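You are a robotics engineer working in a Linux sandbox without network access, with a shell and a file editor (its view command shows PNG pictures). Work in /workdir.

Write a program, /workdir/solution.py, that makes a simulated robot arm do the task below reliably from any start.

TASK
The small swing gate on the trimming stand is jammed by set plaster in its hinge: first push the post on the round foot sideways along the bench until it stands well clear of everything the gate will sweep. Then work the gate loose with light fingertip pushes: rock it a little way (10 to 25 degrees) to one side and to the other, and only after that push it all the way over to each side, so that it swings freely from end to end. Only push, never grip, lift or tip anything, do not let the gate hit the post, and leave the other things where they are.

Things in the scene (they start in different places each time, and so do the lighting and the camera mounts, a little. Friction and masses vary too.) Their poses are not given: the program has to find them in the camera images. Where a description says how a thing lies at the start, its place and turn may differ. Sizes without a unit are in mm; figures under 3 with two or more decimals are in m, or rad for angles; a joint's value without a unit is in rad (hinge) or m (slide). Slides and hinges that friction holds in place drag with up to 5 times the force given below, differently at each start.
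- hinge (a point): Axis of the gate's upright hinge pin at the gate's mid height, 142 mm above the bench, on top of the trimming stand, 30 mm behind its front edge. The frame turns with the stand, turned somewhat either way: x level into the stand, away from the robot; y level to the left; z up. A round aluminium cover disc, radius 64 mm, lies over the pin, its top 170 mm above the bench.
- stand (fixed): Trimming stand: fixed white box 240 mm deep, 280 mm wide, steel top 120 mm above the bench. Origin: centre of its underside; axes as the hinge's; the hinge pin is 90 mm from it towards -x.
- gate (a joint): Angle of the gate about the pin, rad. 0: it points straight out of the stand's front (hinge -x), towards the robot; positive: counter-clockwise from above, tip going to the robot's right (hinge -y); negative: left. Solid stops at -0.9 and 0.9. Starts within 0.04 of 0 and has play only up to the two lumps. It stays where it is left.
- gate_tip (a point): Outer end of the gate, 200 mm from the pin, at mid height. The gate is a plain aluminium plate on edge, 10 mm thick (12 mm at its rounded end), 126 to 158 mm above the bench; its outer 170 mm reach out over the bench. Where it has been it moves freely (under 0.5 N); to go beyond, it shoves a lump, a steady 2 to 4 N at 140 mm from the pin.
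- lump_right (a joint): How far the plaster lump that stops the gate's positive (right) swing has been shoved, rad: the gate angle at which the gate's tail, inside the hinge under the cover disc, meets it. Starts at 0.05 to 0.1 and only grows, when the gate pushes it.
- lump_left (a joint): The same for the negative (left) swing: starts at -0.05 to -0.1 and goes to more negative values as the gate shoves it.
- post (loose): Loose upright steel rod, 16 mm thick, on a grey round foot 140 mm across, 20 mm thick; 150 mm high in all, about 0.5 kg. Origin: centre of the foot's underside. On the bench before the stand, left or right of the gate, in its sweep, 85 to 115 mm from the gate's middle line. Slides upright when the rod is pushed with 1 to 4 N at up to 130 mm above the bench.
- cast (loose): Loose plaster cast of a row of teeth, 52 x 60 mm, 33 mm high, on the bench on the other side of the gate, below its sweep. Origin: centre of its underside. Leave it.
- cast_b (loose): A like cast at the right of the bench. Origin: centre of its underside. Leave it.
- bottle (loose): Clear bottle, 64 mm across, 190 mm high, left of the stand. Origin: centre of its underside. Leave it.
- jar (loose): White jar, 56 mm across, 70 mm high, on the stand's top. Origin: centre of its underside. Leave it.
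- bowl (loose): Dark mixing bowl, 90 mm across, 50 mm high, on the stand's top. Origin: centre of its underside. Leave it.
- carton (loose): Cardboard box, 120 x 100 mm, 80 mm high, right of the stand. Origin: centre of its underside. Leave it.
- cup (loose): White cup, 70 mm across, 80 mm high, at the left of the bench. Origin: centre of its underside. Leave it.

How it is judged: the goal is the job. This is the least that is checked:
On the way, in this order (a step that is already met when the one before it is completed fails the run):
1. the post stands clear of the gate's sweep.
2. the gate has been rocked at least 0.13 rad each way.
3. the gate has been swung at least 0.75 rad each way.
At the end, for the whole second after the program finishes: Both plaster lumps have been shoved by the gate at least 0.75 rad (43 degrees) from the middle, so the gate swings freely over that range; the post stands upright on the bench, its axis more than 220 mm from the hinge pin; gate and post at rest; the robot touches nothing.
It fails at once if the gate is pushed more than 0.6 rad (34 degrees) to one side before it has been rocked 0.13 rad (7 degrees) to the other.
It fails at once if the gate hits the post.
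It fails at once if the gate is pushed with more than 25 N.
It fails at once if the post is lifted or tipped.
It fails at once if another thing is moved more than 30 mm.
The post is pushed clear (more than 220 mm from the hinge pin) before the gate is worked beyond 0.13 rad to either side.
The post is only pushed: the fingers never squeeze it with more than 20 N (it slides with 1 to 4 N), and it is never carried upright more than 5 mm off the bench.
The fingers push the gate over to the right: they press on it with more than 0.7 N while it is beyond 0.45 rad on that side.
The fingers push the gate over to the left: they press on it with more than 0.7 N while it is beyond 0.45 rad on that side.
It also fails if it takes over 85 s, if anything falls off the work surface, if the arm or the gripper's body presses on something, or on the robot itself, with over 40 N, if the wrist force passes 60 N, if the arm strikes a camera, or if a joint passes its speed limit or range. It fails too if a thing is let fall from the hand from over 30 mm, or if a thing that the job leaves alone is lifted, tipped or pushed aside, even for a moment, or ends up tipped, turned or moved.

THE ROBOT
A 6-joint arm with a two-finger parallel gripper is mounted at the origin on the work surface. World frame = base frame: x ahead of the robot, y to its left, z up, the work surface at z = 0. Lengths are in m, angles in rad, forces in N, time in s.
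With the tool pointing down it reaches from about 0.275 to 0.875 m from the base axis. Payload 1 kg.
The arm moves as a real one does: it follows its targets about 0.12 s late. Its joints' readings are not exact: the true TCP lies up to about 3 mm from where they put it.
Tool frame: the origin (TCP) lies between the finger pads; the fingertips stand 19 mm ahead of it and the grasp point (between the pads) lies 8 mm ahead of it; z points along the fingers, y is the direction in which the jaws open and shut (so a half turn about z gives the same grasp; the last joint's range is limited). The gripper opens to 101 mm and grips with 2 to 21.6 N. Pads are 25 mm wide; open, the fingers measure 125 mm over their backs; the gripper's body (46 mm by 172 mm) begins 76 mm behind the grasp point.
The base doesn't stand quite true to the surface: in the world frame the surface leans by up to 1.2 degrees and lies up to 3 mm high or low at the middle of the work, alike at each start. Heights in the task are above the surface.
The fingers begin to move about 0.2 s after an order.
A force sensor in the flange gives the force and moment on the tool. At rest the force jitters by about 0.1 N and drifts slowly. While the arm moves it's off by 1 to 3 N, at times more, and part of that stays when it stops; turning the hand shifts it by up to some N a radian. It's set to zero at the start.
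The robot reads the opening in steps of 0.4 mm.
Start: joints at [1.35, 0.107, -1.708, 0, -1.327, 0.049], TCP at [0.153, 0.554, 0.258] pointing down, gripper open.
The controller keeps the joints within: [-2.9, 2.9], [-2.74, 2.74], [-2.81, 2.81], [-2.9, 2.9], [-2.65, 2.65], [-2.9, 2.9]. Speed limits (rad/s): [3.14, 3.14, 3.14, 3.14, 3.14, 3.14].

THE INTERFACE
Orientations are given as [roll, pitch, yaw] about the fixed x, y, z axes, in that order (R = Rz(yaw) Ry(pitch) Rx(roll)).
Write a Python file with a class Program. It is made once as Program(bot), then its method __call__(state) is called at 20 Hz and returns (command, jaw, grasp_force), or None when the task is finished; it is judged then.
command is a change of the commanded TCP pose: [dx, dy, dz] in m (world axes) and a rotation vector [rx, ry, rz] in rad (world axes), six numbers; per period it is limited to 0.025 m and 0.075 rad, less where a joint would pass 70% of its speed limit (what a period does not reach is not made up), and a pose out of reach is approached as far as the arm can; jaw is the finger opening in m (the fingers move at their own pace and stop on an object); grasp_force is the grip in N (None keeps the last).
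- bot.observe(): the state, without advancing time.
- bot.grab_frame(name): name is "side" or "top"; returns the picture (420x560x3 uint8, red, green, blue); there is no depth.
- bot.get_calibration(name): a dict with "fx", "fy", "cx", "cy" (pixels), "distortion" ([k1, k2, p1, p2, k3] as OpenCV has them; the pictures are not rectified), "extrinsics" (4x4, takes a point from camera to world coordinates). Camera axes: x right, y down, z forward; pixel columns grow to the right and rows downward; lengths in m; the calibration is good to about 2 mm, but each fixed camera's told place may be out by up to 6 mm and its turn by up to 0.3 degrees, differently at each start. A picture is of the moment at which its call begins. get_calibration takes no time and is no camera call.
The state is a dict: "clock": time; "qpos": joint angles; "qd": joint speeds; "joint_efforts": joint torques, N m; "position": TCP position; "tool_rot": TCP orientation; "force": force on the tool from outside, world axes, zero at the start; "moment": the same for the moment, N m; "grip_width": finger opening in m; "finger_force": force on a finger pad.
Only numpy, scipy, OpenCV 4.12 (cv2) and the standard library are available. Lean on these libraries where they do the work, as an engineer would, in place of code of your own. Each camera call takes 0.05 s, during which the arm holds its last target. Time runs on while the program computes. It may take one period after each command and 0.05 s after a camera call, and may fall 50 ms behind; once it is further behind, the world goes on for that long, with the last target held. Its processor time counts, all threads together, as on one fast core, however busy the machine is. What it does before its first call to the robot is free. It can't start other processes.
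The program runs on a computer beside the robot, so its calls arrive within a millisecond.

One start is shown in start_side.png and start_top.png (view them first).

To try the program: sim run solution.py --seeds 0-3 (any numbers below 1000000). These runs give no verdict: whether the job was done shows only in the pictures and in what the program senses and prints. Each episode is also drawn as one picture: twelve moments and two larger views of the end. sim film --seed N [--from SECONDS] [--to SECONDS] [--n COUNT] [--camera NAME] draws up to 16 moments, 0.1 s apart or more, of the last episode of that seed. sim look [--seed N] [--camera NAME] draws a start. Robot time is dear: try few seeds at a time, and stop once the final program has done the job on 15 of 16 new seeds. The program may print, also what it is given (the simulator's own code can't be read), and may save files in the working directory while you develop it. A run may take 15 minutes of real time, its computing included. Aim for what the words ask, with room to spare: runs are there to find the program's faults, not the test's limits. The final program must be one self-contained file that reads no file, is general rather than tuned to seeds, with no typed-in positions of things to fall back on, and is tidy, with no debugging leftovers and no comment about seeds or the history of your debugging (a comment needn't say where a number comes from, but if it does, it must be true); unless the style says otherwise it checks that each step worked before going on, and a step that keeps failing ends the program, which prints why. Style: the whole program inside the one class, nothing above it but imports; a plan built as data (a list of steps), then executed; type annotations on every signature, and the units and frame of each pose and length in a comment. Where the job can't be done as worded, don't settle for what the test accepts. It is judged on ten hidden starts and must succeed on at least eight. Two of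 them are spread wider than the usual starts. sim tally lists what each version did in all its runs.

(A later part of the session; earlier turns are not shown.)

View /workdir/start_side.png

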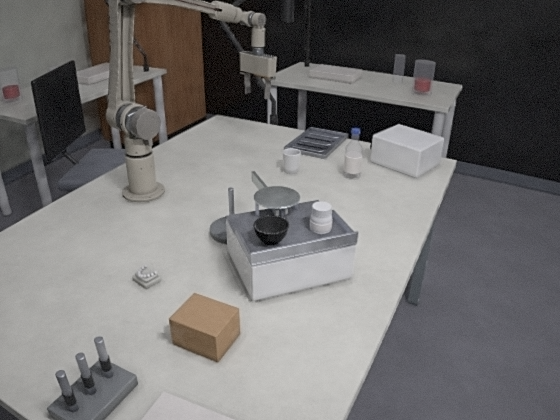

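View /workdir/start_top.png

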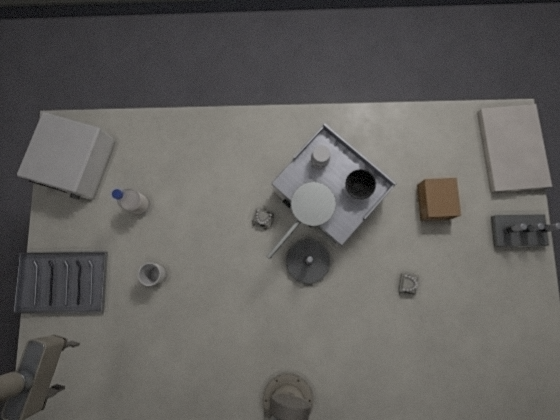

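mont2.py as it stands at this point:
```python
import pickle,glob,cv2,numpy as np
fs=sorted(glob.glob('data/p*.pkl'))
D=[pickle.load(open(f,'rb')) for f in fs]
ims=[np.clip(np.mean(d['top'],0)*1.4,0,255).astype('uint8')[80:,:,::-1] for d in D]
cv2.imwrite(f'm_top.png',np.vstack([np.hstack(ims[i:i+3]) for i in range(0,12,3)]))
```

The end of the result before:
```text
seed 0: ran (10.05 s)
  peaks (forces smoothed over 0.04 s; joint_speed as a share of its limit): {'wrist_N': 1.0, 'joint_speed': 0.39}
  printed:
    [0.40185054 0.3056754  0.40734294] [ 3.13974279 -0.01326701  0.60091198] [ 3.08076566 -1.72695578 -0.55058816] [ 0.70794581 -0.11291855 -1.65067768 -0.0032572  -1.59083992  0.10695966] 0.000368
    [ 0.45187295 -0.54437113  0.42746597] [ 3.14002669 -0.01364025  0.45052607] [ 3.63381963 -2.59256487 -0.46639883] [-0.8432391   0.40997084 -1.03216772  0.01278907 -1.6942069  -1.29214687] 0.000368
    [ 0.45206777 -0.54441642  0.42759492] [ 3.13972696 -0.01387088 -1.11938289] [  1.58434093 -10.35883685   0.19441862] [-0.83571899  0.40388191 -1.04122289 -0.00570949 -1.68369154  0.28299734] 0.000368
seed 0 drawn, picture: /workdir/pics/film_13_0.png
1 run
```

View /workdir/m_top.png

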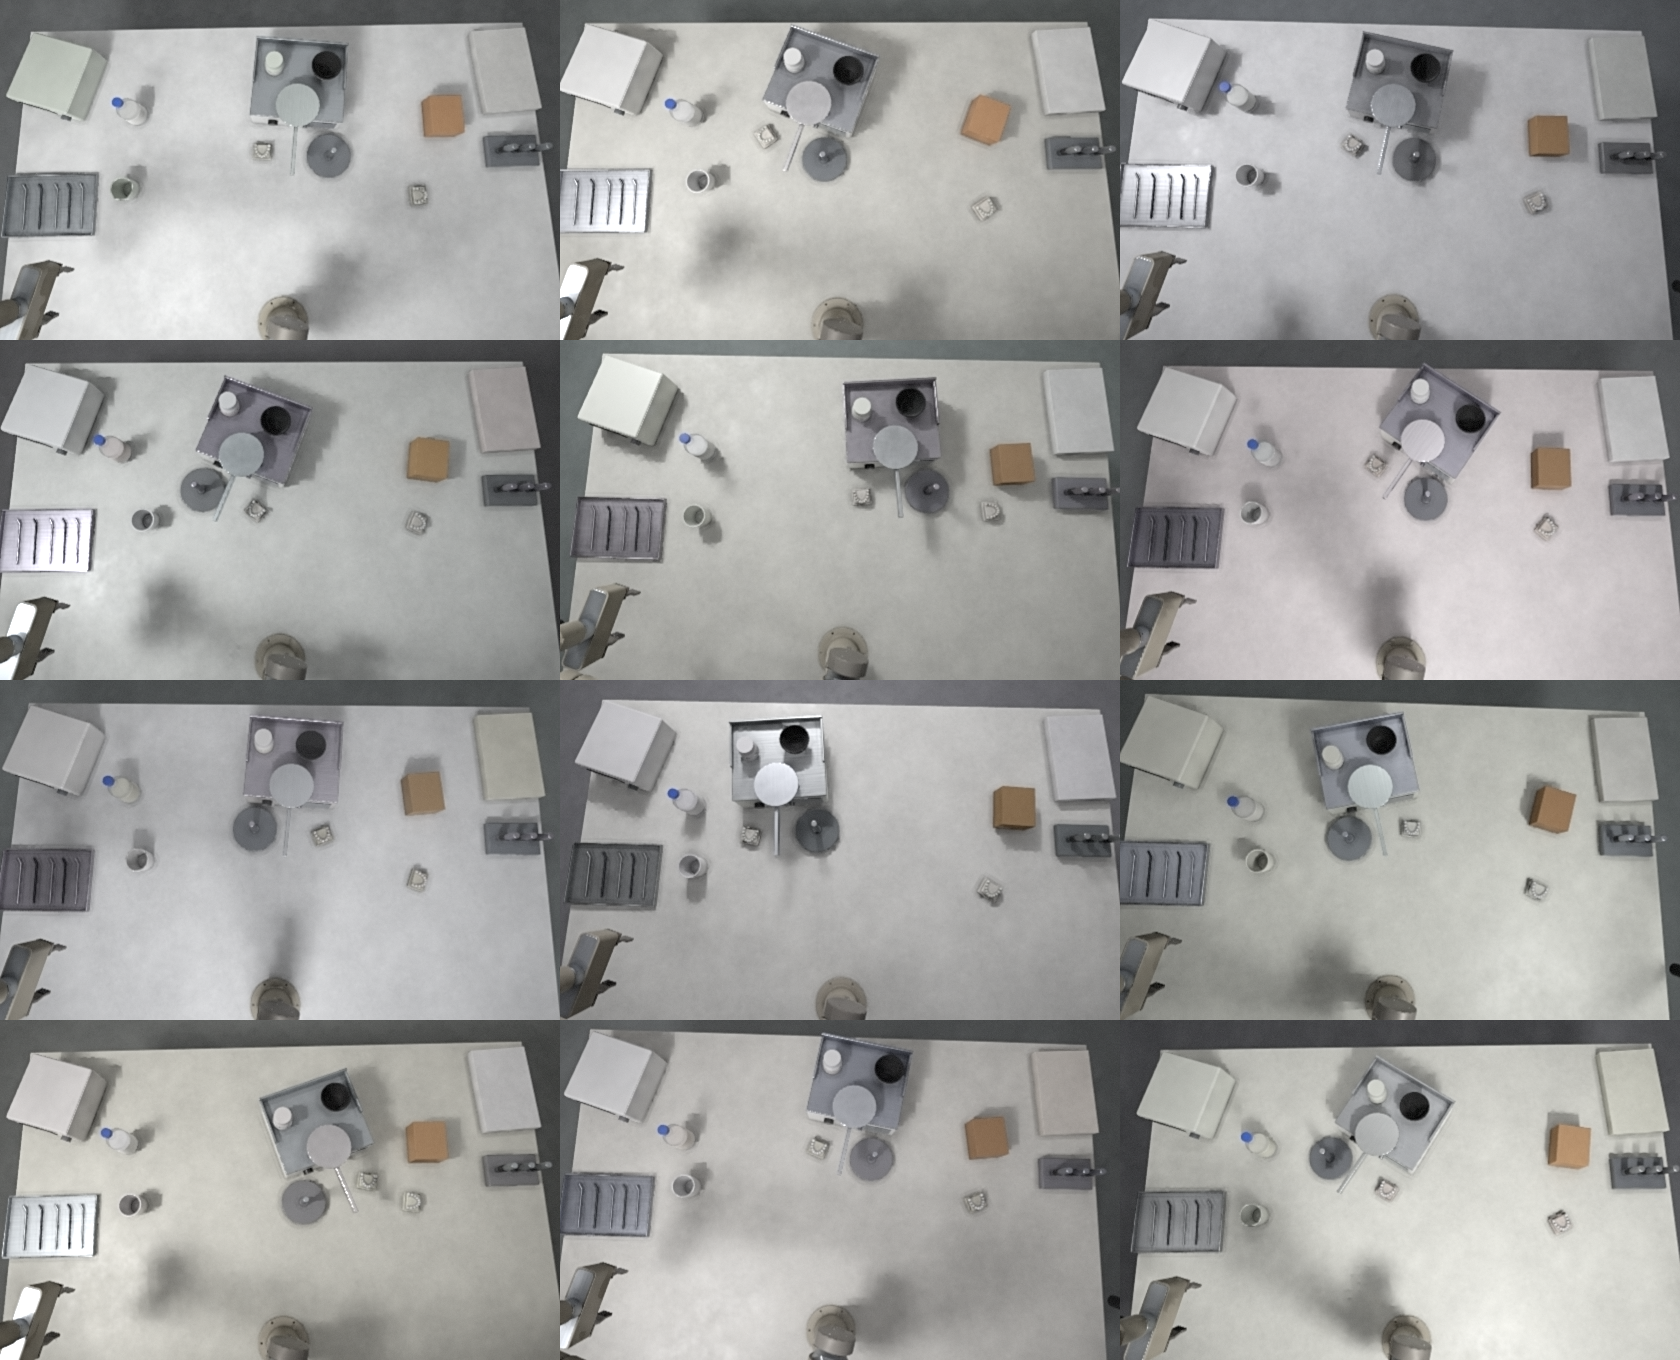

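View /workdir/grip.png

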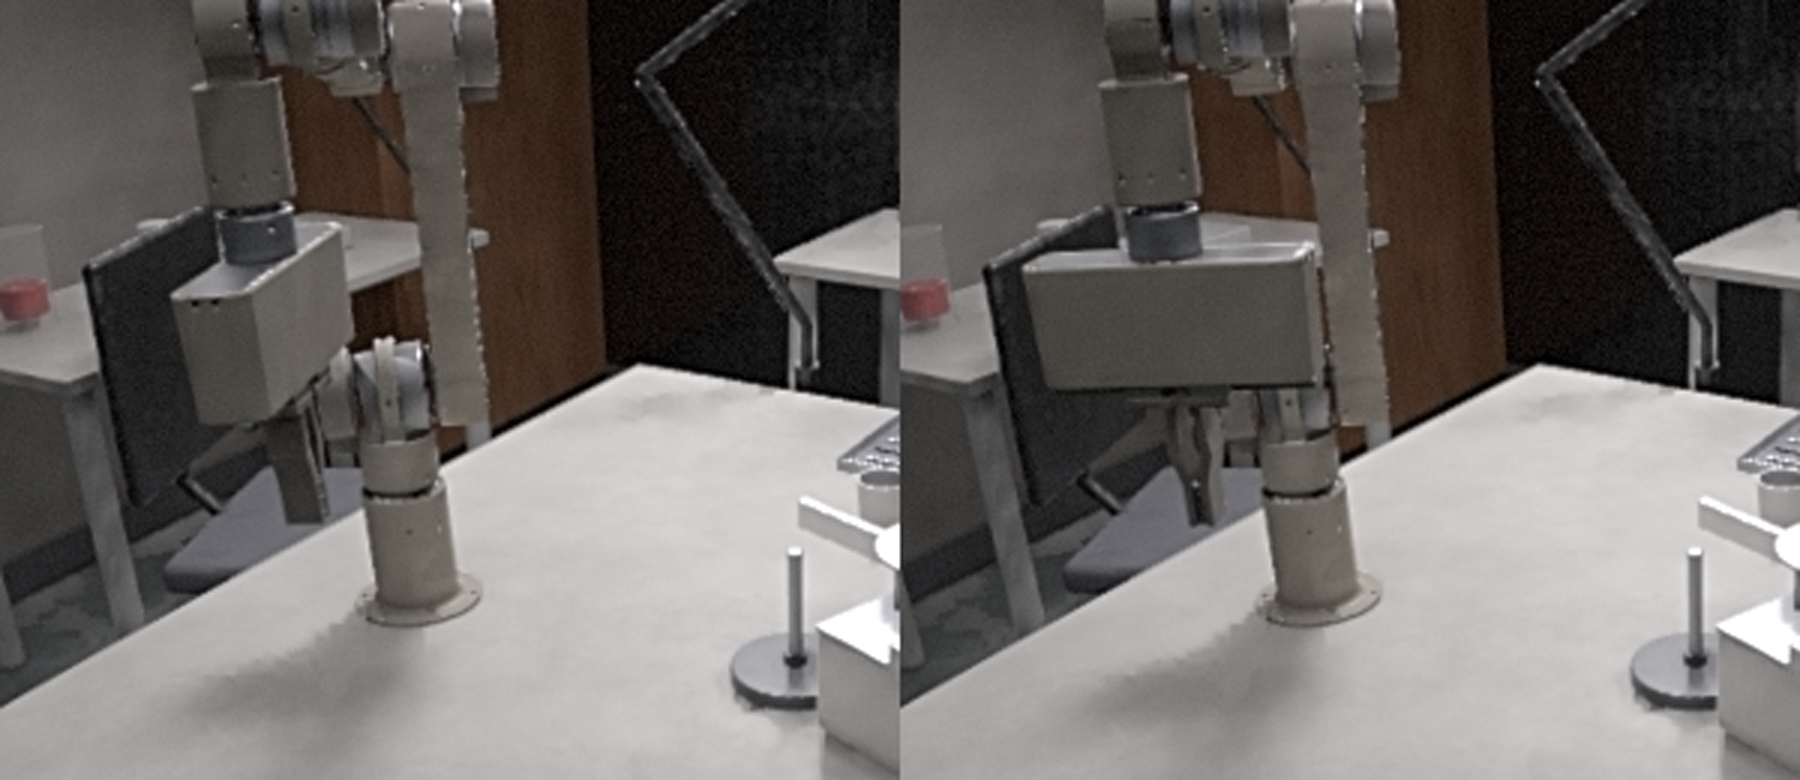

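```bash
cd /workdir; cat > solution.py <<'E'
"""Push the post clear of the swing gate, then rock the gate and swing it to both stops."""
from typing import Any, Callable, Generator, Optional

import cv2
import numpy as np
from scipy import ndimage, optimize
from scipy.spatial.transform import Rotation


class Program:
    """Lengths are in m, angles in rad, forces in N and times in s.

    A `place` is (x, y) in the world frame. A `pose` is (x, y, z, yaw) of the middle of the
    fingertips in the world frame, the tool pointing down and its x axis at `yaw`.
    The hinge frame has x into the stand and y to the left. Gate angles are 0 along hinge -x
    and positive towards hinge -y (the robot's right). A `side` is +1 (right) or -1 (left).
    """

    Order = tuple[np.ndarray, float, float]
    Motion = Generator[Order, None, Any]

    class StepFailed(Exception):
        """A step did not have its effect; the message says why."""

    # Things: sizes in m, heights above the bench.
    DISC_RADIUS, DISC_TOP = 0.064, 0.170
    STAND_FRONT, STAND_BACK = -0.030, 0.210      # hinge x
    STAND_HALF_WIDTH, STAND_TOP = 0.140, 0.120
    GATE_LENGTH, GATE_HALF_THICKNESS = 0.200, 0.005
    GATE_BOTTOM, GATE_TOP = 0.126, 0.158
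    GATE_STOP = 0.9                              # rad
    FOOT_RADIUS, FOOT_MID_HEIGHT = 0.070, 0.010
    ROD_RADIUS, ROD_TOP = 0.008, 0.150

    # Robot.
    PERIOD = 0.05                                # s
    TIP_AHEAD = 0.019                            # m from the TCP along tool z
    FINGER_HALF_WIDTH = 0.0125                   # m along tool x, the pushing direction
    MIN_REACH = 0.285                            # m from the base axis
    GRIP_FORCE = 5.0                             # N
    NOTCH_JAW = 0.010                            # m: a notch too narrow for the rod to enter

    # Motion: heights are world z of the fingertips, in m.
    TRAVEL_Z, POST_Z, GATE_Z = 0.225, 0.105, 0.128
    VIEW_PLACE = (0.20, 0.26)                    # m, world (x, +-y): out of the camera's way
    STANDOFF = 0.020                             # m from finger to thing on the way down
    PUSH_RADIUS = 0.175                          # m from the pin
    TRAVEL_SPEED, LIFT_SPEED, LOWER_SPEED = 0.35, 0.20, 0.10    # m/s
    POST_SPEED, CREEP_SPEED = 0.045, 0.010       # m/s
    SHOVE_SPEED, FREE_SPEED = 0.045, 0.080       # m/s, gate against a lump and in its play
    TURN_SPEED = 1.0                             # rad/s
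    BUMP_FORCE, POST_FORCE, GATE_FORCE = 8.0, 10.0, 20.0        # N, limits
    STOP_FORCE = 3.0                             # N above the lump's drag: the solid stop

    # Goals.
    POST_CLEAR = 0.245                           # m from the pin, the least accepted
    POST_GOAL = 0.285                            # m from the pin, aimed at
    ROCK_ANGLE, ROCK_RANGE = 0.305, (0.19, 0.43)  # rad
    SWUNG_ANGLE = 0.84                           # rad, the least accepted
    TRIES = 3
    TIME_LIMIT = 83.0                            # s

    # The top picture is resampled on the bench plane: rows along world x, columns along y.
    MAP_ORIGIN = np.array([0.05, -0.75])         # m, world
    MAP_CELL = 0.002                             # m
    MAP_SHAPE = (500, 750)
    MIN_MATCH = 0.25                             # least edge score that counts as seen

    def __init__(self, bot: Any) -> None:
        self.bot = bot
        self.camera = bot.get_calibration("top")
        self.eye = np.asarray(self.camera["extrinsics"])[:3, 3]     # m, world
        self.state: dict = {}
        self.target = np.zeros(4)                # commanded pose
        self.jaw = self.NOTCH_JAW                # m
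        self.rests: list[tuple[np.ndarray, np.ndarray]] = []        # tool rotation, force
        self.sensor_bias = np.zeros(3)           # N, tool frame
        self.edges = np.zeros(self.MAP_SHAPE, complex)
        self.contrast = np.zeros(self.MAP_SHAPE)
        self.hinge = np.zeros(2)                 # place
        self.stand_yaw = 0.0                     # rad, hinge x in the world
        self.post = np.zeros(2)                  # place
        self.gate = 0.0                          # rad
        self.freed = {+1: 0.0, -1: 0.0}          # rad the gate has been seen to reach per side
        self.plan: list[tuple[str, Callable[..., Program.Motion], tuple]] = [
            ("find the gate and the post", self.survey, ()),
            ("push the post clear", self.clear_post, ()),
            ("rock the gate right", self.rock_gate, (+1,)),
            ("rock the gate left", self.rock_gate, (-1,)),
            ("swing the gate to its right stop", self.swing_gate, (+1,)),
            ("swing the gate to its left stop", self.swing_gate, (-1,)),
            ("check the result", self.check_result, ()),
        ]
        self.orders = self.execute()

    def __call__(self, state: dict) -> Optional[Order]:
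        self.state = state
        if state["clock"] > self.TIME_LIMIT:
            print("Stopped: out of time.")
            return None
        return next(self.orders, None)

    def execute(self) -> Motion:
        """Run the plan; each step checks its own effect and is repeated if that fails."""
        for name, step, arguments in self.plan:
            for attempt in range(1, self.TRIES + 1):
                try:
                    result = yield from step(*arguments)
                except self.StepFailed as failure:
                    print(f"{name}: try {attempt} failed: {failure}")
                    yield from self.lift()
                else:
                    print(f"{self.state['clock']:.1f} s, {name}: {result}")
                    break
            else:
                print(f"Stopped: could not {name}.")
                return

    # ---------------------------------------------------------------- steps

    def survey(self) -> Motion:
        """Locate the stand, the gate and the post from the start pose."""
        yield from self.hold(0.8)
        self.target = self.measured_pose()
        self.tare()
        self.photograph()
        self.hinge, self.stand_yaw = self.find_stand()
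        self.gate = self.find_gate()
        self.post = self.find_post(self.from_hinge(np.array([-0.13, 0.0])), 0.16)
        return (f"pin at {self.hinge.round(3)} m, stand turned {self.stand_yaw:.2f} rad, "
                f"post at {self.post.round(3)} m")

    def clear_post(self) -> Motion:
        """Slide the post out of the sweep, its rod lying in the notch between the fingertips."""
        heading, length = self.choose_post_push()
        direction = self.unit(heading)
        touch = self.post - (self.ROD_RADIUS + self.FINGER_HALF_WIDTH) * direction
        start = np.r_[touch - self.STANDOFF * direction, self.POST_Z, self.hand_yaw(heading)]
        ahead = np.r_[direction, 0.0, 0.0]
        self.jaw = self.NOTCH_JAW
        yield from self.approach(start)
        blocked = yield from self.move(start + (self.STANDOFF + length) * ahead, self.POST_SPEED,
                                       lambda: np.linalg.norm(self.load()) > self.POST_FORCE)
        yield from self.move(self.target - self.STANDOFF * ahead, self.FREE_SPEED)
        expected = self.post + length / 2 * direction
        yield from self.step_aside_and_look(-np.sign(self.target[1]) or 1.0)
        self.post = self.find_post(expected, length / 2 + 0.05)
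        if self.post_distance() < self.POST_CLEAR:
            raise self.StepFailed(f"the post is only {self.post_distance():.3f} m from the pin"
                                  + (" and is blocked" if blocked else ""))
        return f"{self.post_distance():.3f} m from the pin"

    def rock_gate(self, side: int) -> Motion:
        """Push the gate a little way to one side."""
        if side * self.gate < self.ROCK_RANGE[0]:
            yield from self.push_gate(side, self.ROCK_ANGLE, to_stop=False)
        if side * self.gate < self.ROCK_RANGE[0]:
            raise self.StepFailed(f"the gate only reached {self.gate:.2f} rad")
        return f"gate at {self.gate:.2f} rad"

    def swing_gate(self, side: int) -> Motion:
        """Push the gate over to one side until the fingers feel its stop."""
        yield from self.push_gate(side, self.GATE_STOP - 0.12, to_stop=True)
        if side * self.gate < self.SWUNG_ANGLE:
            raise self.StepFailed(f"the gate only reached {self.gate:.2f} rad")
        return f"gate at {self.gate:.2f} rad"

    def check_result(self) -> Motion:
        """See that gate and post are at rest and that the post is still clear."""
        gate = self.gate
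        yield from self.hold(0.3)
        self.photograph()
        self.gate, self.post = self.find_gate(), self.find_post(self.post, 0.04)
        if abs(self.gate - gate) > 0.03:
            raise self.StepFailed("the gate is not at rest")
        if self.post_distance() < self.POST_CLEAR - 0.005:
            raise self.StepFailed("the post is no longer clear")
        return (f"gate freed from {-self.freed[-1]:.2f} to {self.freed[+1]:.2f} rad, "
                f"post {self.post_distance():.3f} m from the pin")

    # ---------------------------------------------------------------- pushing

    def push_gate(self, side: int, goal: float, to_stop: bool) -> Motion:
        """Push the gate to `goal` rad on `side`, then on to the stop if asked, and look at it."""
        self.jaw = 0.0
        hand_turn = self.hand_yaw(self.stand_yaw + np.pi / 2) - self.stand_yaw
        drags: list[float] = []

        def pose_at(angle: float) -> np.ndarray:
            """The pose in which the fingers lie flat on the gate at `angle` rad on `side`."""
            turn = self.stand_yaw + side * angle
            behind = side * (self.GATE_HALF_THICKNESS + self.FINGER_HALF_WIDTH)
            place = (self.hinge - self.PUSH_RADIUS * self.unit(turn)
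                     + behind * self.unit(turn + np.pi / 2))
            return np.r_[place, self.GATE_Z, turn + hand_turn]

        def press() -> float:
            """Force on the gate, N."""
            normal = side * self.unit(self.target[3] - hand_turn + np.pi / 2)
            return float(self.load()[:2] @ normal)

        def too_hard() -> bool:
            drags.append(press())
            return np.linalg.norm(self.load()) > self.GATE_FORCE

        def arc(first: float, last: float, speed: float, stop: Callable[[], bool]) -> Program.Motion:
            return self.follow(lambda part: pose_at(first + part * (last - first)),
                               abs(last - first) * self.PUSH_RADIUS / speed, stop)

        start = side * self.gate - self.STANDOFF / self.PUSH_RADIUS
        yield from self.approach(pose_at(start))
        halted = yield from arc(start, goal, self.SHOVE_SPEED, too_hard)
        if to_stop and not halted:
            limit = min(np.median(drags[-20:]) + self.STOP_FORCE, self.GATE_FORCE)
            yield from arc(goal, self.GATE_STOP + 0.12, self.CREEP_SPEED, lambda: press() > limit)
        reached = side * (self.target[3] - hand_turn - self.stand_yaw)
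        yield from arc(reached, reached - 0.1, self.FREE_SPEED, lambda: False)
        yield from self.step_aside_and_look(np.sign(self.target[1]) or 1.0)
        self.gate = self.find_gate()
        self.freed[side] = max(self.freed[side], side * self.gate)

    def choose_post_push(self) -> tuple[float, float]:
        """World heading (rad) and length (m) of a sideways push that keeps the foot off things."""
        post = self.to_hinge(self.post)
        cells = np.argwhere(self.contrast > 0.035)
        weights = np.minimum(self.contrast[tuple(cells.T)], 0.1) - 0.035
        things = self.to_hinge(self.MAP_ORIGIN + cells * self.MAP_CELL)
        keep = ((np.linalg.norm(things - post, axis=1) > self.FOOT_RADIUS + 0.015)
                & (np.linalg.norm(things - post, axis=1) < 0.4)
                & (things[:, 1] * np.sign(post[1]) > 0.06)
                & (self.stand_distance(things) > 0.03))
        things, weights = things[keep] - post, weights[keep]
        stand_gap = min(self.stand_distance(post), self.FOOT_RADIUS + 0.03)
        options = []
        for slant in np.radians(np.arange(0, 76, 5)):        # from sideways towards hinge -x
            direction = np.array([-np.sin(slant), np.sign(post[1]) * np.cos(slant)])
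            for goal in self.POST_GOAL - np.array([0.0, 0.0125, 0.025]):
                along = post @ direction
                length = np.sqrt(max(along ** 2 + goal ** 2 - post @ post, 0.0)) - along
                nearest = np.clip(things @ direction, 0.0, length)[:, None] * direction
                gaps = np.linalg.norm(things - nearest, axis=1) - self.FOOT_RADIUS
                crowding = weights @ np.clip(1 - gaps / 0.04, 0.0, 1.0) ** 2
                hand_end = self.from_hinge(post + (length - self.STANDOFF) * direction)
                overreach = max(self.MIN_REACH - np.linalg.norm(hand_end), 0.0)
                cost = (crowding + 200 * overreach + 20 * (self.POST_GOAL - goal)
                        + abs(slant - np.radians(15)))
                options.append((cost, np.arctan2(direction[1], direction[0]), length))
        _, heading, length = min(options)
        return self.stand_yaw + heading, length

    # ---------------------------------------------------------------- arm motion

    def approach(self, pose: np.ndarray) -> Motion:
        """Travel to above `pose`, then lower the fingers to it, watching for a bump."""
        yield from self.travel(pose[:2], pose[3])
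        yield from self.settle()
        bumped = yield from self.move(pose, self.LOWER_SPEED,
                                      lambda: self.load()[2] > self.BUMP_FORCE)
        if bumped:
            raise self.StepFailed("the fingers met something on the way down")
        yield from self.hold(0.2)
        self.tare()

    def step_aside_and_look(self, y_sign: float) -> Motion:
        """Take the arm out of the top camera's way, towards world y of that sign."""
        yield from self.lift()
        yield from self.travel(np.array(self.VIEW_PLACE) * (1.0, y_sign), self.target[3])
        yield from self.hold(0.1)
        self.photograph()

    def lift(self) -> Motion:
        if self.target[2] < self.TRAVEL_Z:
            yield from self.move(np.r_[self.target[:2], self.TRAVEL_Z, self.target[3]],
                                 self.LIFT_SPEED)

    def travel(self, place: np.ndarray, yaw: float) -> Motion:
        """Swing around the base, above everything, to `place`."""
        first, last = (np.r_[np.hypot(x, y), np.arctan2(y, x), z, turn]
                       for x, y, z, turn in (self.target, (*place, self.TRAVEL_Z, yaw)))
        change = last - first

        def path(part: float) -> np.ndarray:
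            radius, bearing, z, turn = first + part * change
            return np.r_[radius * self.unit(bearing), z, turn]

        length = np.hypot(change[0], change[1] * (first[0] + last[0]) / 2)
        turn = max(abs(change[3]), abs(change[1]), abs(change[3] - change[1]) / 1.6)
        yield from self.follow(path, max(length / self.TRAVEL_SPEED, turn / self.TURN_SPEED),
                               ramp=0.4)

    def move(self, pose: np.ndarray, speed: float,
             stop: Callable[[], bool] = lambda: False) -> Motion:
        """Move straight to `pose` at `speed` m/s; returns True if `stop` cut it short."""
        first = self.target.copy()
        return (yield from self.follow(lambda part: first + part * (pose - first),
                                       np.linalg.norm((pose - first)[:3]) / speed, stop))

    def follow(self, path: Callable[[float], np.ndarray], duration: float,
               stop: Callable[[], bool] = lambda: False, ramp: float = 0.2) -> Motion:
        """Command the poses path(0..1), easing in and out; returns True if `stop` cut it short."""
        pace = np.convolve(np.ones(max(int(np.ceil(duration / self.PERIOD)), 1)),
                           np.ones(round(ramp / self.PERIOD)))
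        for part in np.cumsum(pace) / pace.sum():
            if stop():
                return True
            yield self.order(path(part))
        return False

    def settle(self) -> Motion:
        """Rest in free space, take out what the arm is off its target, and zero the force."""
        yield from self.hold(0.25)
        wanted, self.target = self.target, self.measured_pose()
        self.tare()
        yield from self.move(wanted, self.LIFT_SPEED)

    def hold(self, duration: float) -> Motion:
        for _ in range(round(duration / self.PERIOD)):
            yield self.order(self.target)

    def order(self, pose: np.ndarray) -> Order:
        change, self.target = pose - self.target, pose
        return np.r_[change[:3], 0.0, 0.0, change[3]], self.jaw, self.GRIP_FORCE

    def measured_pose(self) -> np.ndarray:
        turn = self.tool_rotation()
        return np.r_[self.state["position"] + self.TIP_AHEAD * turn[:, 2],
                     self.target[3] + self.wrap(np.arctan2(turn[1, 0], turn[0, 0]) - self.target[3])]

    def tool_rotation(self) -> np.ndarray:
        return Rotation.from_euler("xyz", self.state["tool_rot"]).as_matrix()

    def hand_yaw(self, heading: float) -> float:
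        """World yaw that lays tool x along +-`heading`."""
        return float((heading + np.pi / 2) % np.pi - np.pi / 2)

    # ---------------------------------------------------------------- force

    def tare(self) -> None:
        """Note the reading with nothing touched, and refit the bias that turns with the hand."""
        self.rests.append((self.tool_rotation(), np.array(self.state["force"])))
        turns, forces = (np.array(values) for values in zip(*self.rests))
        rows = np.vstack([(turns - turns.mean(0)).reshape(-1, 3), 0.1 * np.eye(3)])
        values = np.r_[(forces - forces.mean(0)).ravel(), np.zeros(3)]
        self.sensor_bias = np.linalg.lstsq(rows, values, rcond=None)[0]

    def load(self) -> np.ndarray:
        """Force on the tool from outside since the last tare, N, world axes."""
        turn, force = self.rests[-1]
        return self.state["force"] - force - (self.tool_rotation() - turn) @ self.sensor_bias

    # ---------------------------------------------------------------- vision

    def photograph(self) -> None:
        """Map the top view onto the bench plane and take its edges.

        `edges` holds the squared gradient as a complex number over its local strength, so it
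        tells an edge's direction whichever side is brighter and however the scene is lit.
        """
        frame = np.mean([self.bot.grab_frame("top") for _ in range(3)], axis=0, dtype=np.float32)
        camera = self.camera
        lens = np.array([[camera["fx"], 0, camera["cx"]], [0, camera["fy"], camera["cy"]], [0, 0, 1]])
        cell_to_world = np.array([[0, self.MAP_CELL, self.MAP_ORIGIN[0]],
                                  [self.MAP_CELL, 0, self.MAP_ORIGIN[1]], [0, 0, 0], [0, 0, 1]])
        cell_to_ray = (np.linalg.inv(camera["extrinsics"]) @ cell_to_world)[:3]
        maps = cv2.initUndistortRectifyMap(lens, np.asarray(camera["distortion"]),
                                           np.linalg.inv(cell_to_ray), np.eye(3),
                                           self.MAP_SHAPE[::-1], cv2.CV_32FC1)
        bench = cv2.remap(np.log(frame + 20), *maps, cv2.INTER_CUBIC, borderMode=cv2.BORDER_REPLICATE)
        gradient = (cv2.Sobel(bench, -1, 0, 1) + 1j * cv2.Sobel(bench, -1, 1, 0)) / 8
        squared = (gradient ** 2).mean(axis=2)
        self.contrast = np.sqrt(np.abs(squared))
        self.edges = squared / (cv2.GaussianBlur(np.abs(squared), (0, 0), 2.0) + 0.01 ** 2)

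    def edge_score(self, places: np.ndarray, height: Any, normals: Any) -> np.ndarray:
        """How well edges at world `places`, `height` m up, with world normal angles match.

        The mean is taken over the last axis of points.
        """
        scale = np.asarray(self.eye[2] / (self.eye[2] - height))[..., None]
        cells = (self.eye[:2] + (places - self.eye[:2]) * scale - self.MAP_ORIGIN) / self.MAP_CELL
        found = ndimage.map_coordinates(self.edges, np.moveaxis(cells, -1, 0), order=1)
        return (found * np.exp(-2j * normals)).real.mean(axis=-1)

    def find_circles(self, radius: float, height: float) -> tuple[np.ndarray, np.ndarray]:
        """Places and scores of level circles of `radius` m at `height` m, best first."""
        scale = self.eye[2] / (self.eye[2] - height)
        size = radius * scale / self.MAP_CELL
        rows, columns = np.indices((2 * int(size) + 7,) * 2) - (int(size) + 3)
        ring = np.exp(-0.5 * ((np.hypot(rows, columns) - size) / 0.8) ** 2)
        kernel = ring / ring.sum() * np.exp(2j * np.arctan2(columns, rows))
        scores = sum(cv2.filter2D(part(self.edges).astype(np.float32), -1, part(kernel))
                     for part in (np.real, np.imag))
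        cells = np.argwhere((scores == ndimage.maximum_filter(scores, 15)) & (scores > 0.1))
        cells = cells[np.argsort(-scores[tuple(cells.T)])]
        places = self.eye[:2] + (self.MAP_ORIGIN + cells * self.MAP_CELL - self.eye[:2]) / scale
        return places, scores[tuple(cells.T)]

    def refine_circle(self, place: np.ndarray, radius: float, height: float) -> np.ndarray:
        angles = np.linspace(0, 2 * np.pi, 120, endpoint=False)
        rim = radius * self.unit(angles)
        return optimize.minimize(
            lambda centre: -self.edge_score(centre + rim, height, angles), place, method="Nelder-Mead",
            options={"initial_simplex": place + self.MAP_CELL * np.eye(3, 2), "xatol": 1e-4,
                     "fatol": 1e-3}).x

    def stand_score(self, hinge: np.ndarray, yaws: np.ndarray) -> np.ndarray:
        """Edge score of the front and sides of the stand's top for each world yaw."""
        front = [(self.STAND_FRONT, sign * y, 0.0) for sign in (1, -1)
                 for y in np.linspace(self.DISC_RADIUS + 0.005, self.STAND_HALF_WIDTH, 15)]
        sides = [(x, sign * self.STAND_HALF_WIDTH, np.pi / 2) for sign in (1, -1)
                 for x in np.linspace(self.STAND_FRONT, self.STAND_BACK, 40)]
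        x, y, normal = np.array(front + sides).T
        yaws = yaws[:, None]
        places = hinge + x[:, None] * self.unit(yaws) + y[:, None] * self.unit(yaws + np.pi / 2)
        return self.edge_score(places, self.STAND_TOP, yaws + normal)

    def gate_score(self, hinge: np.ndarray, headings: np.ndarray) -> np.ndarray:
        """Edge score of the gate's three visible long edges for each world heading of its tip."""
        headings = headings[:, None]
        across = self.unit(headings + np.pi / 2)
        towards_eye = across * np.sign(across @ (self.eye[:2] - hinge))[..., None]
        spine = hinge + np.linspace(0.085, self.GATE_LENGTH - 0.005, 40)[:, None] * self.unit(headings)
        return np.mean([self.edge_score(spine + sign * self.GATE_HALF_THICKNESS * towards_eye,
                                        height, headings + np.pi / 2)
                        for sign, height in ((-1, self.GATE_TOP), (1, self.GATE_TOP),
                                             (1, self.GATE_BOTTOM))], axis=0)

    def find_stand(self) -> tuple[np.ndarray, float]:
        """Place of the pin and world yaw of the stand: the disc that has stand and gate around it."""
        yaws = np.arange(-1.3, 1.3, 0.005)
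        places, scores = self.find_circles(self.DISC_RADIUS, self.DISC_TOP)
        options = []
        for place, disc in zip(places[:6], scores):
            pin = self.refine_circle(place, self.DISC_RADIUS, self.DISC_TOP)
            stand, gate = self.stand_score(pin, yaws), self.gate_score(pin, yaws + np.pi)
            match = (disc + stand + ndimage.maximum_filter1d(gate, 21)) / 3
            options.append((match.max(), pin, float(yaws[match.argmax()])))
        match, pin, yaw = max(options, key=lambda option: option[0], default=(0.0, None, None))
        if match < self.MIN_MATCH:
            raise self.StepFailed("the stand is not seen")
        return pin, yaw

    def find_gate(self) -> float:
        """The gate's angle, rad."""
        angles = np.arange(-1.0, 1.0, 0.004)
        scores = self.gate_score(self.hinge, self.stand_yaw + np.pi + angles)
        if scores.max() < self.MIN_MATCH:
            raise self.StepFailed("the gate is not seen")
        return float(angles[scores.argmax()])

    def find_post(self, near: np.ndarray, within: float) -> np.ndarray:
        """Place of the post, looked for `within` m of the place `near`."""
        for place, score in zip(*self.find_circles(self.FOOT_RADIUS, self.FOOT_MID_HEIGHT)):
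            on_bench = self.stand_distance(self.to_hinge(place)) > self.FOOT_RADIUS - 0.015
            if score > self.MIN_MATCH and on_bench and np.linalg.norm(place - near) < within:
                return self.refine_circle(place, self.FOOT_RADIUS, self.FOOT_MID_HEIGHT)
        raise self.StepFailed("the post is not seen")

    # ---------------------------------------------------------------- geometry

    def post_distance(self) -> float:
        """Distance from the pin to the post's axis, m."""
        return float(np.linalg.norm(self.post - self.hinge))

    def stand_distance(self, points: np.ndarray) -> np.ndarray:
        """Distance (m) from the stand's outline to (x, y) points in the hinge frame."""
        nearest = np.clip(points, (self.STAND_FRONT, -self.STAND_HALF_WIDTH),
                          (self.STAND_BACK, self.STAND_HALF_WIDTH))
        return np.linalg.norm(points - nearest, axis=-1)

    def to_hinge(self, places: np.ndarray) -> np.ndarray:
        """World (x, y) to hinge (x, y), m."""
        return (places - self.hinge) @ self.unit(self.stand_yaw + np.array([0, np.pi / 2])).T

    def from_hinge(self, points: np.ndarray) -> np.ndarray:
        """Hinge (x, y) to world (x, y), m."""
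        return self.hinge + points @ self.unit(self.stand_yaw + np.array([0, np.pi / 2]))

    @staticmethod
    def unit(angle: Any) -> np.ndarray:
        return np.stack([np.cos(angle), np.sin(angle)], axis=-1)

    @staticmethod
    def wrap(angle: float) -> float:
        return (angle + np.pi) % (2 * np.pi) - np.pi
E
cat > off.py <<'E'
import pickle,glob,cv2,numpy as np,time,sys
from solution import Program
class Bot:
    def __init__(s,d): s.d=d;s.i=0
    def get_calibration(s,n): return s.d['c'+n]
    def grab_frame(s,n): s.i+=1; return s.d[n][s.i%len(s.d[n])]
ims=[]
for i,f in enumerate(sorted(glob.glob('data/p*.pkl'))):
    p=Program(Bot(pickle.load(open(f,'rb'))));t=time.time()
    p.photograph(); t1=time.time()-t
    p.hinge,p.stand_yaw=p.find_stand(); p.gate=p.find_gate(); p.post=p.find_post(p.from_hinge(np.array([-0.13, 0.0])), 0.16)
    h,L=p.choose_post_push(); t=time.time()-t
    a=np.arange(-1,1,.004); g=p.gate_score(p.hinge,p.stand_yaw+np.pi+a)
    y=np.arange(-1.3,1.3,.005); s=p.stand_score(p.hinge,y)
    print(i,p.hinge.round(3),'yaw %.3f gate %.3f'%(p.stand_yaw,p.gate),p.to_hinge(p.post).round(3),'g %.2f/%.2f s %.2f/%.2f'%(g.max(),g[abs(a-p.gate)>.1].max(),s.max(),s[abs(y-p.stand_yaw)>.1].max()),'disc',p.find_circles(.064,.17)[1][:3].round(2),'foot',p.find_circles(.07,.01)[1][:3].round(2),'L %.3f t %.2f %.2f'%(L,t1,t))
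    im=cv2.cvtColor(np.clip(p.contrast*2500,0,255).astype('uint8'),cv2.COLOR_GRAY2BGR); im[p.contrast>.035,0]=0
    def px(q,z=0): return tuple(((p.eye[:2]+(q-p.eye[:2])*p.eye[2]/(p.eye[2]-z)-p.MAP_ORIGIN)/p.MAP_CELL)[::-1].round().astype(int).tolist())
    cv2.circle(im,px(p.post),35,(0,0,255));cv2.circle(im,px(p.post+L*p.unit(h)),35,(0,255,0));cv2.circle(im,px(p.hinge,.17),37,(0,0,255))
    cv2.line(im,px(p.hinge,.158),px(p.hinge-.2*p.unit(p.stand_yaw+p.gate),.158),(0,0,255))
    ims.append(im[40:400,75:675][::-1,::-1])
ims=ims[-12:]
cv2.imwrite('m.png',np.vstack([np.hstack(ims[i:i+3]) for i in range(0,12,3)]))
E
python3 off.py
```

View /workdir/m.png

```text
0 [ 0.623 -0.046] yaw -0.120 gate 0.012 [-0.117 -0.116] g 1.35/0.49 s 1.02/0.42 disc [1.08 1.07 0.68] foot [1.38 1.18 0.62] L 0.130 t 0.05 0.23
1 [0.634 0.078] yaw -0.390 gate 0.052 [-0.119 -0.09 ] g 1.20/0.45 s 0.97/0.44 disc [1.27 1.06 0.57] foot [1.15 0.99 0.56] L 0.153 t 0.04 0.20
2 [0.631 0.015] yaw -0.215 gate 0.044 [-0.121 -0.099] g 1.37/0.60 s 0.88/0.29 disc [1.17 0.97 0.56] foot [1.38 0.98 0.66] L 0.135 t 0.03 0.19
3 [0.592 0.104] yaw -0.410 gate 0.008 [-0.127  0.093] g 1.39/0.38 s 0.75/0.34 disc [1.23 1.12 0.66] foot [1.22 1.05 0.66] L 0.133 t 0.05 0.23
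4 [ 0.608 -0.14 ] yaw 0.095 gate 0.004 [-0.123 -0.111] g 1.32/0.56 s 1.07/0.42 disc [1.47 1.06 0.56] foot [1.08 0.93 0.65] L 0.119 t 0.03 0.19
5 [ 0.641 -0.055] yaw -0.590 gate 0.000 [-0.117 -0.098] g 1.17/0.45 s 0.92/0.30 disc [1.27 1.11 0.6 ] foot [1.31 1.24 0.58] L 0.146 t 0.03 0.21
6 [ 0.631 -0.042] yaw -0.095 gate 0.008 [-0.119  0.1  ] g 1.13/0.41 s 1.11/0.36 disc [1.19 0.98 0.59] foot [1.24 1.12 0.62] L 0.143 t 0.04 0.21
7 [0.62  0.197] yaw 0.090 gate -0.040 [-0.12  -0.101] g 1.69/0.42 s 1.40/0.52 disc [1.38 0.82 0.63] foot [1.07 1.03 0.69] L 0.158 t 0.04 0.22
8 [0.62  0.071] yaw 0.250 gate 0.004 [-0.116  0.099] g 1.02/0.53 s 0.97/0.40 disc [1.32 1.06 0.66] foot [1.21 1.18 0.6 ] L 0.132 t 0.04 0.21
9 [ 0.569 -0.141] yaw 0.350 gate 0.036 [-0.115  0.116] g 0.93/0.46 s 0.76/0.43 disc [1.23 1.09 0.56] foot [1.14 0.91 0.6 ] L 0.131 t 0.04 0.21
10 [ 0.663 -0.05 ] yaw -0.200 gate 0.012 [-0.121 -0.088] g 0.86/0.72 s 0.99/0.30 disc [1.21 1.07 0.59] foot [1.13 1.13 0.59] L 0.153 t 0.05 0.22
11 [0.596 0.078] yaw -0.575 gate -0.008 [-0.125  0.112] g 0.95/0.60 s 0.87/0.43 disc [1.19 1.12 0.71] foot [1.36 1.04 0.57] L 0.117 t 0.04 0.22
```

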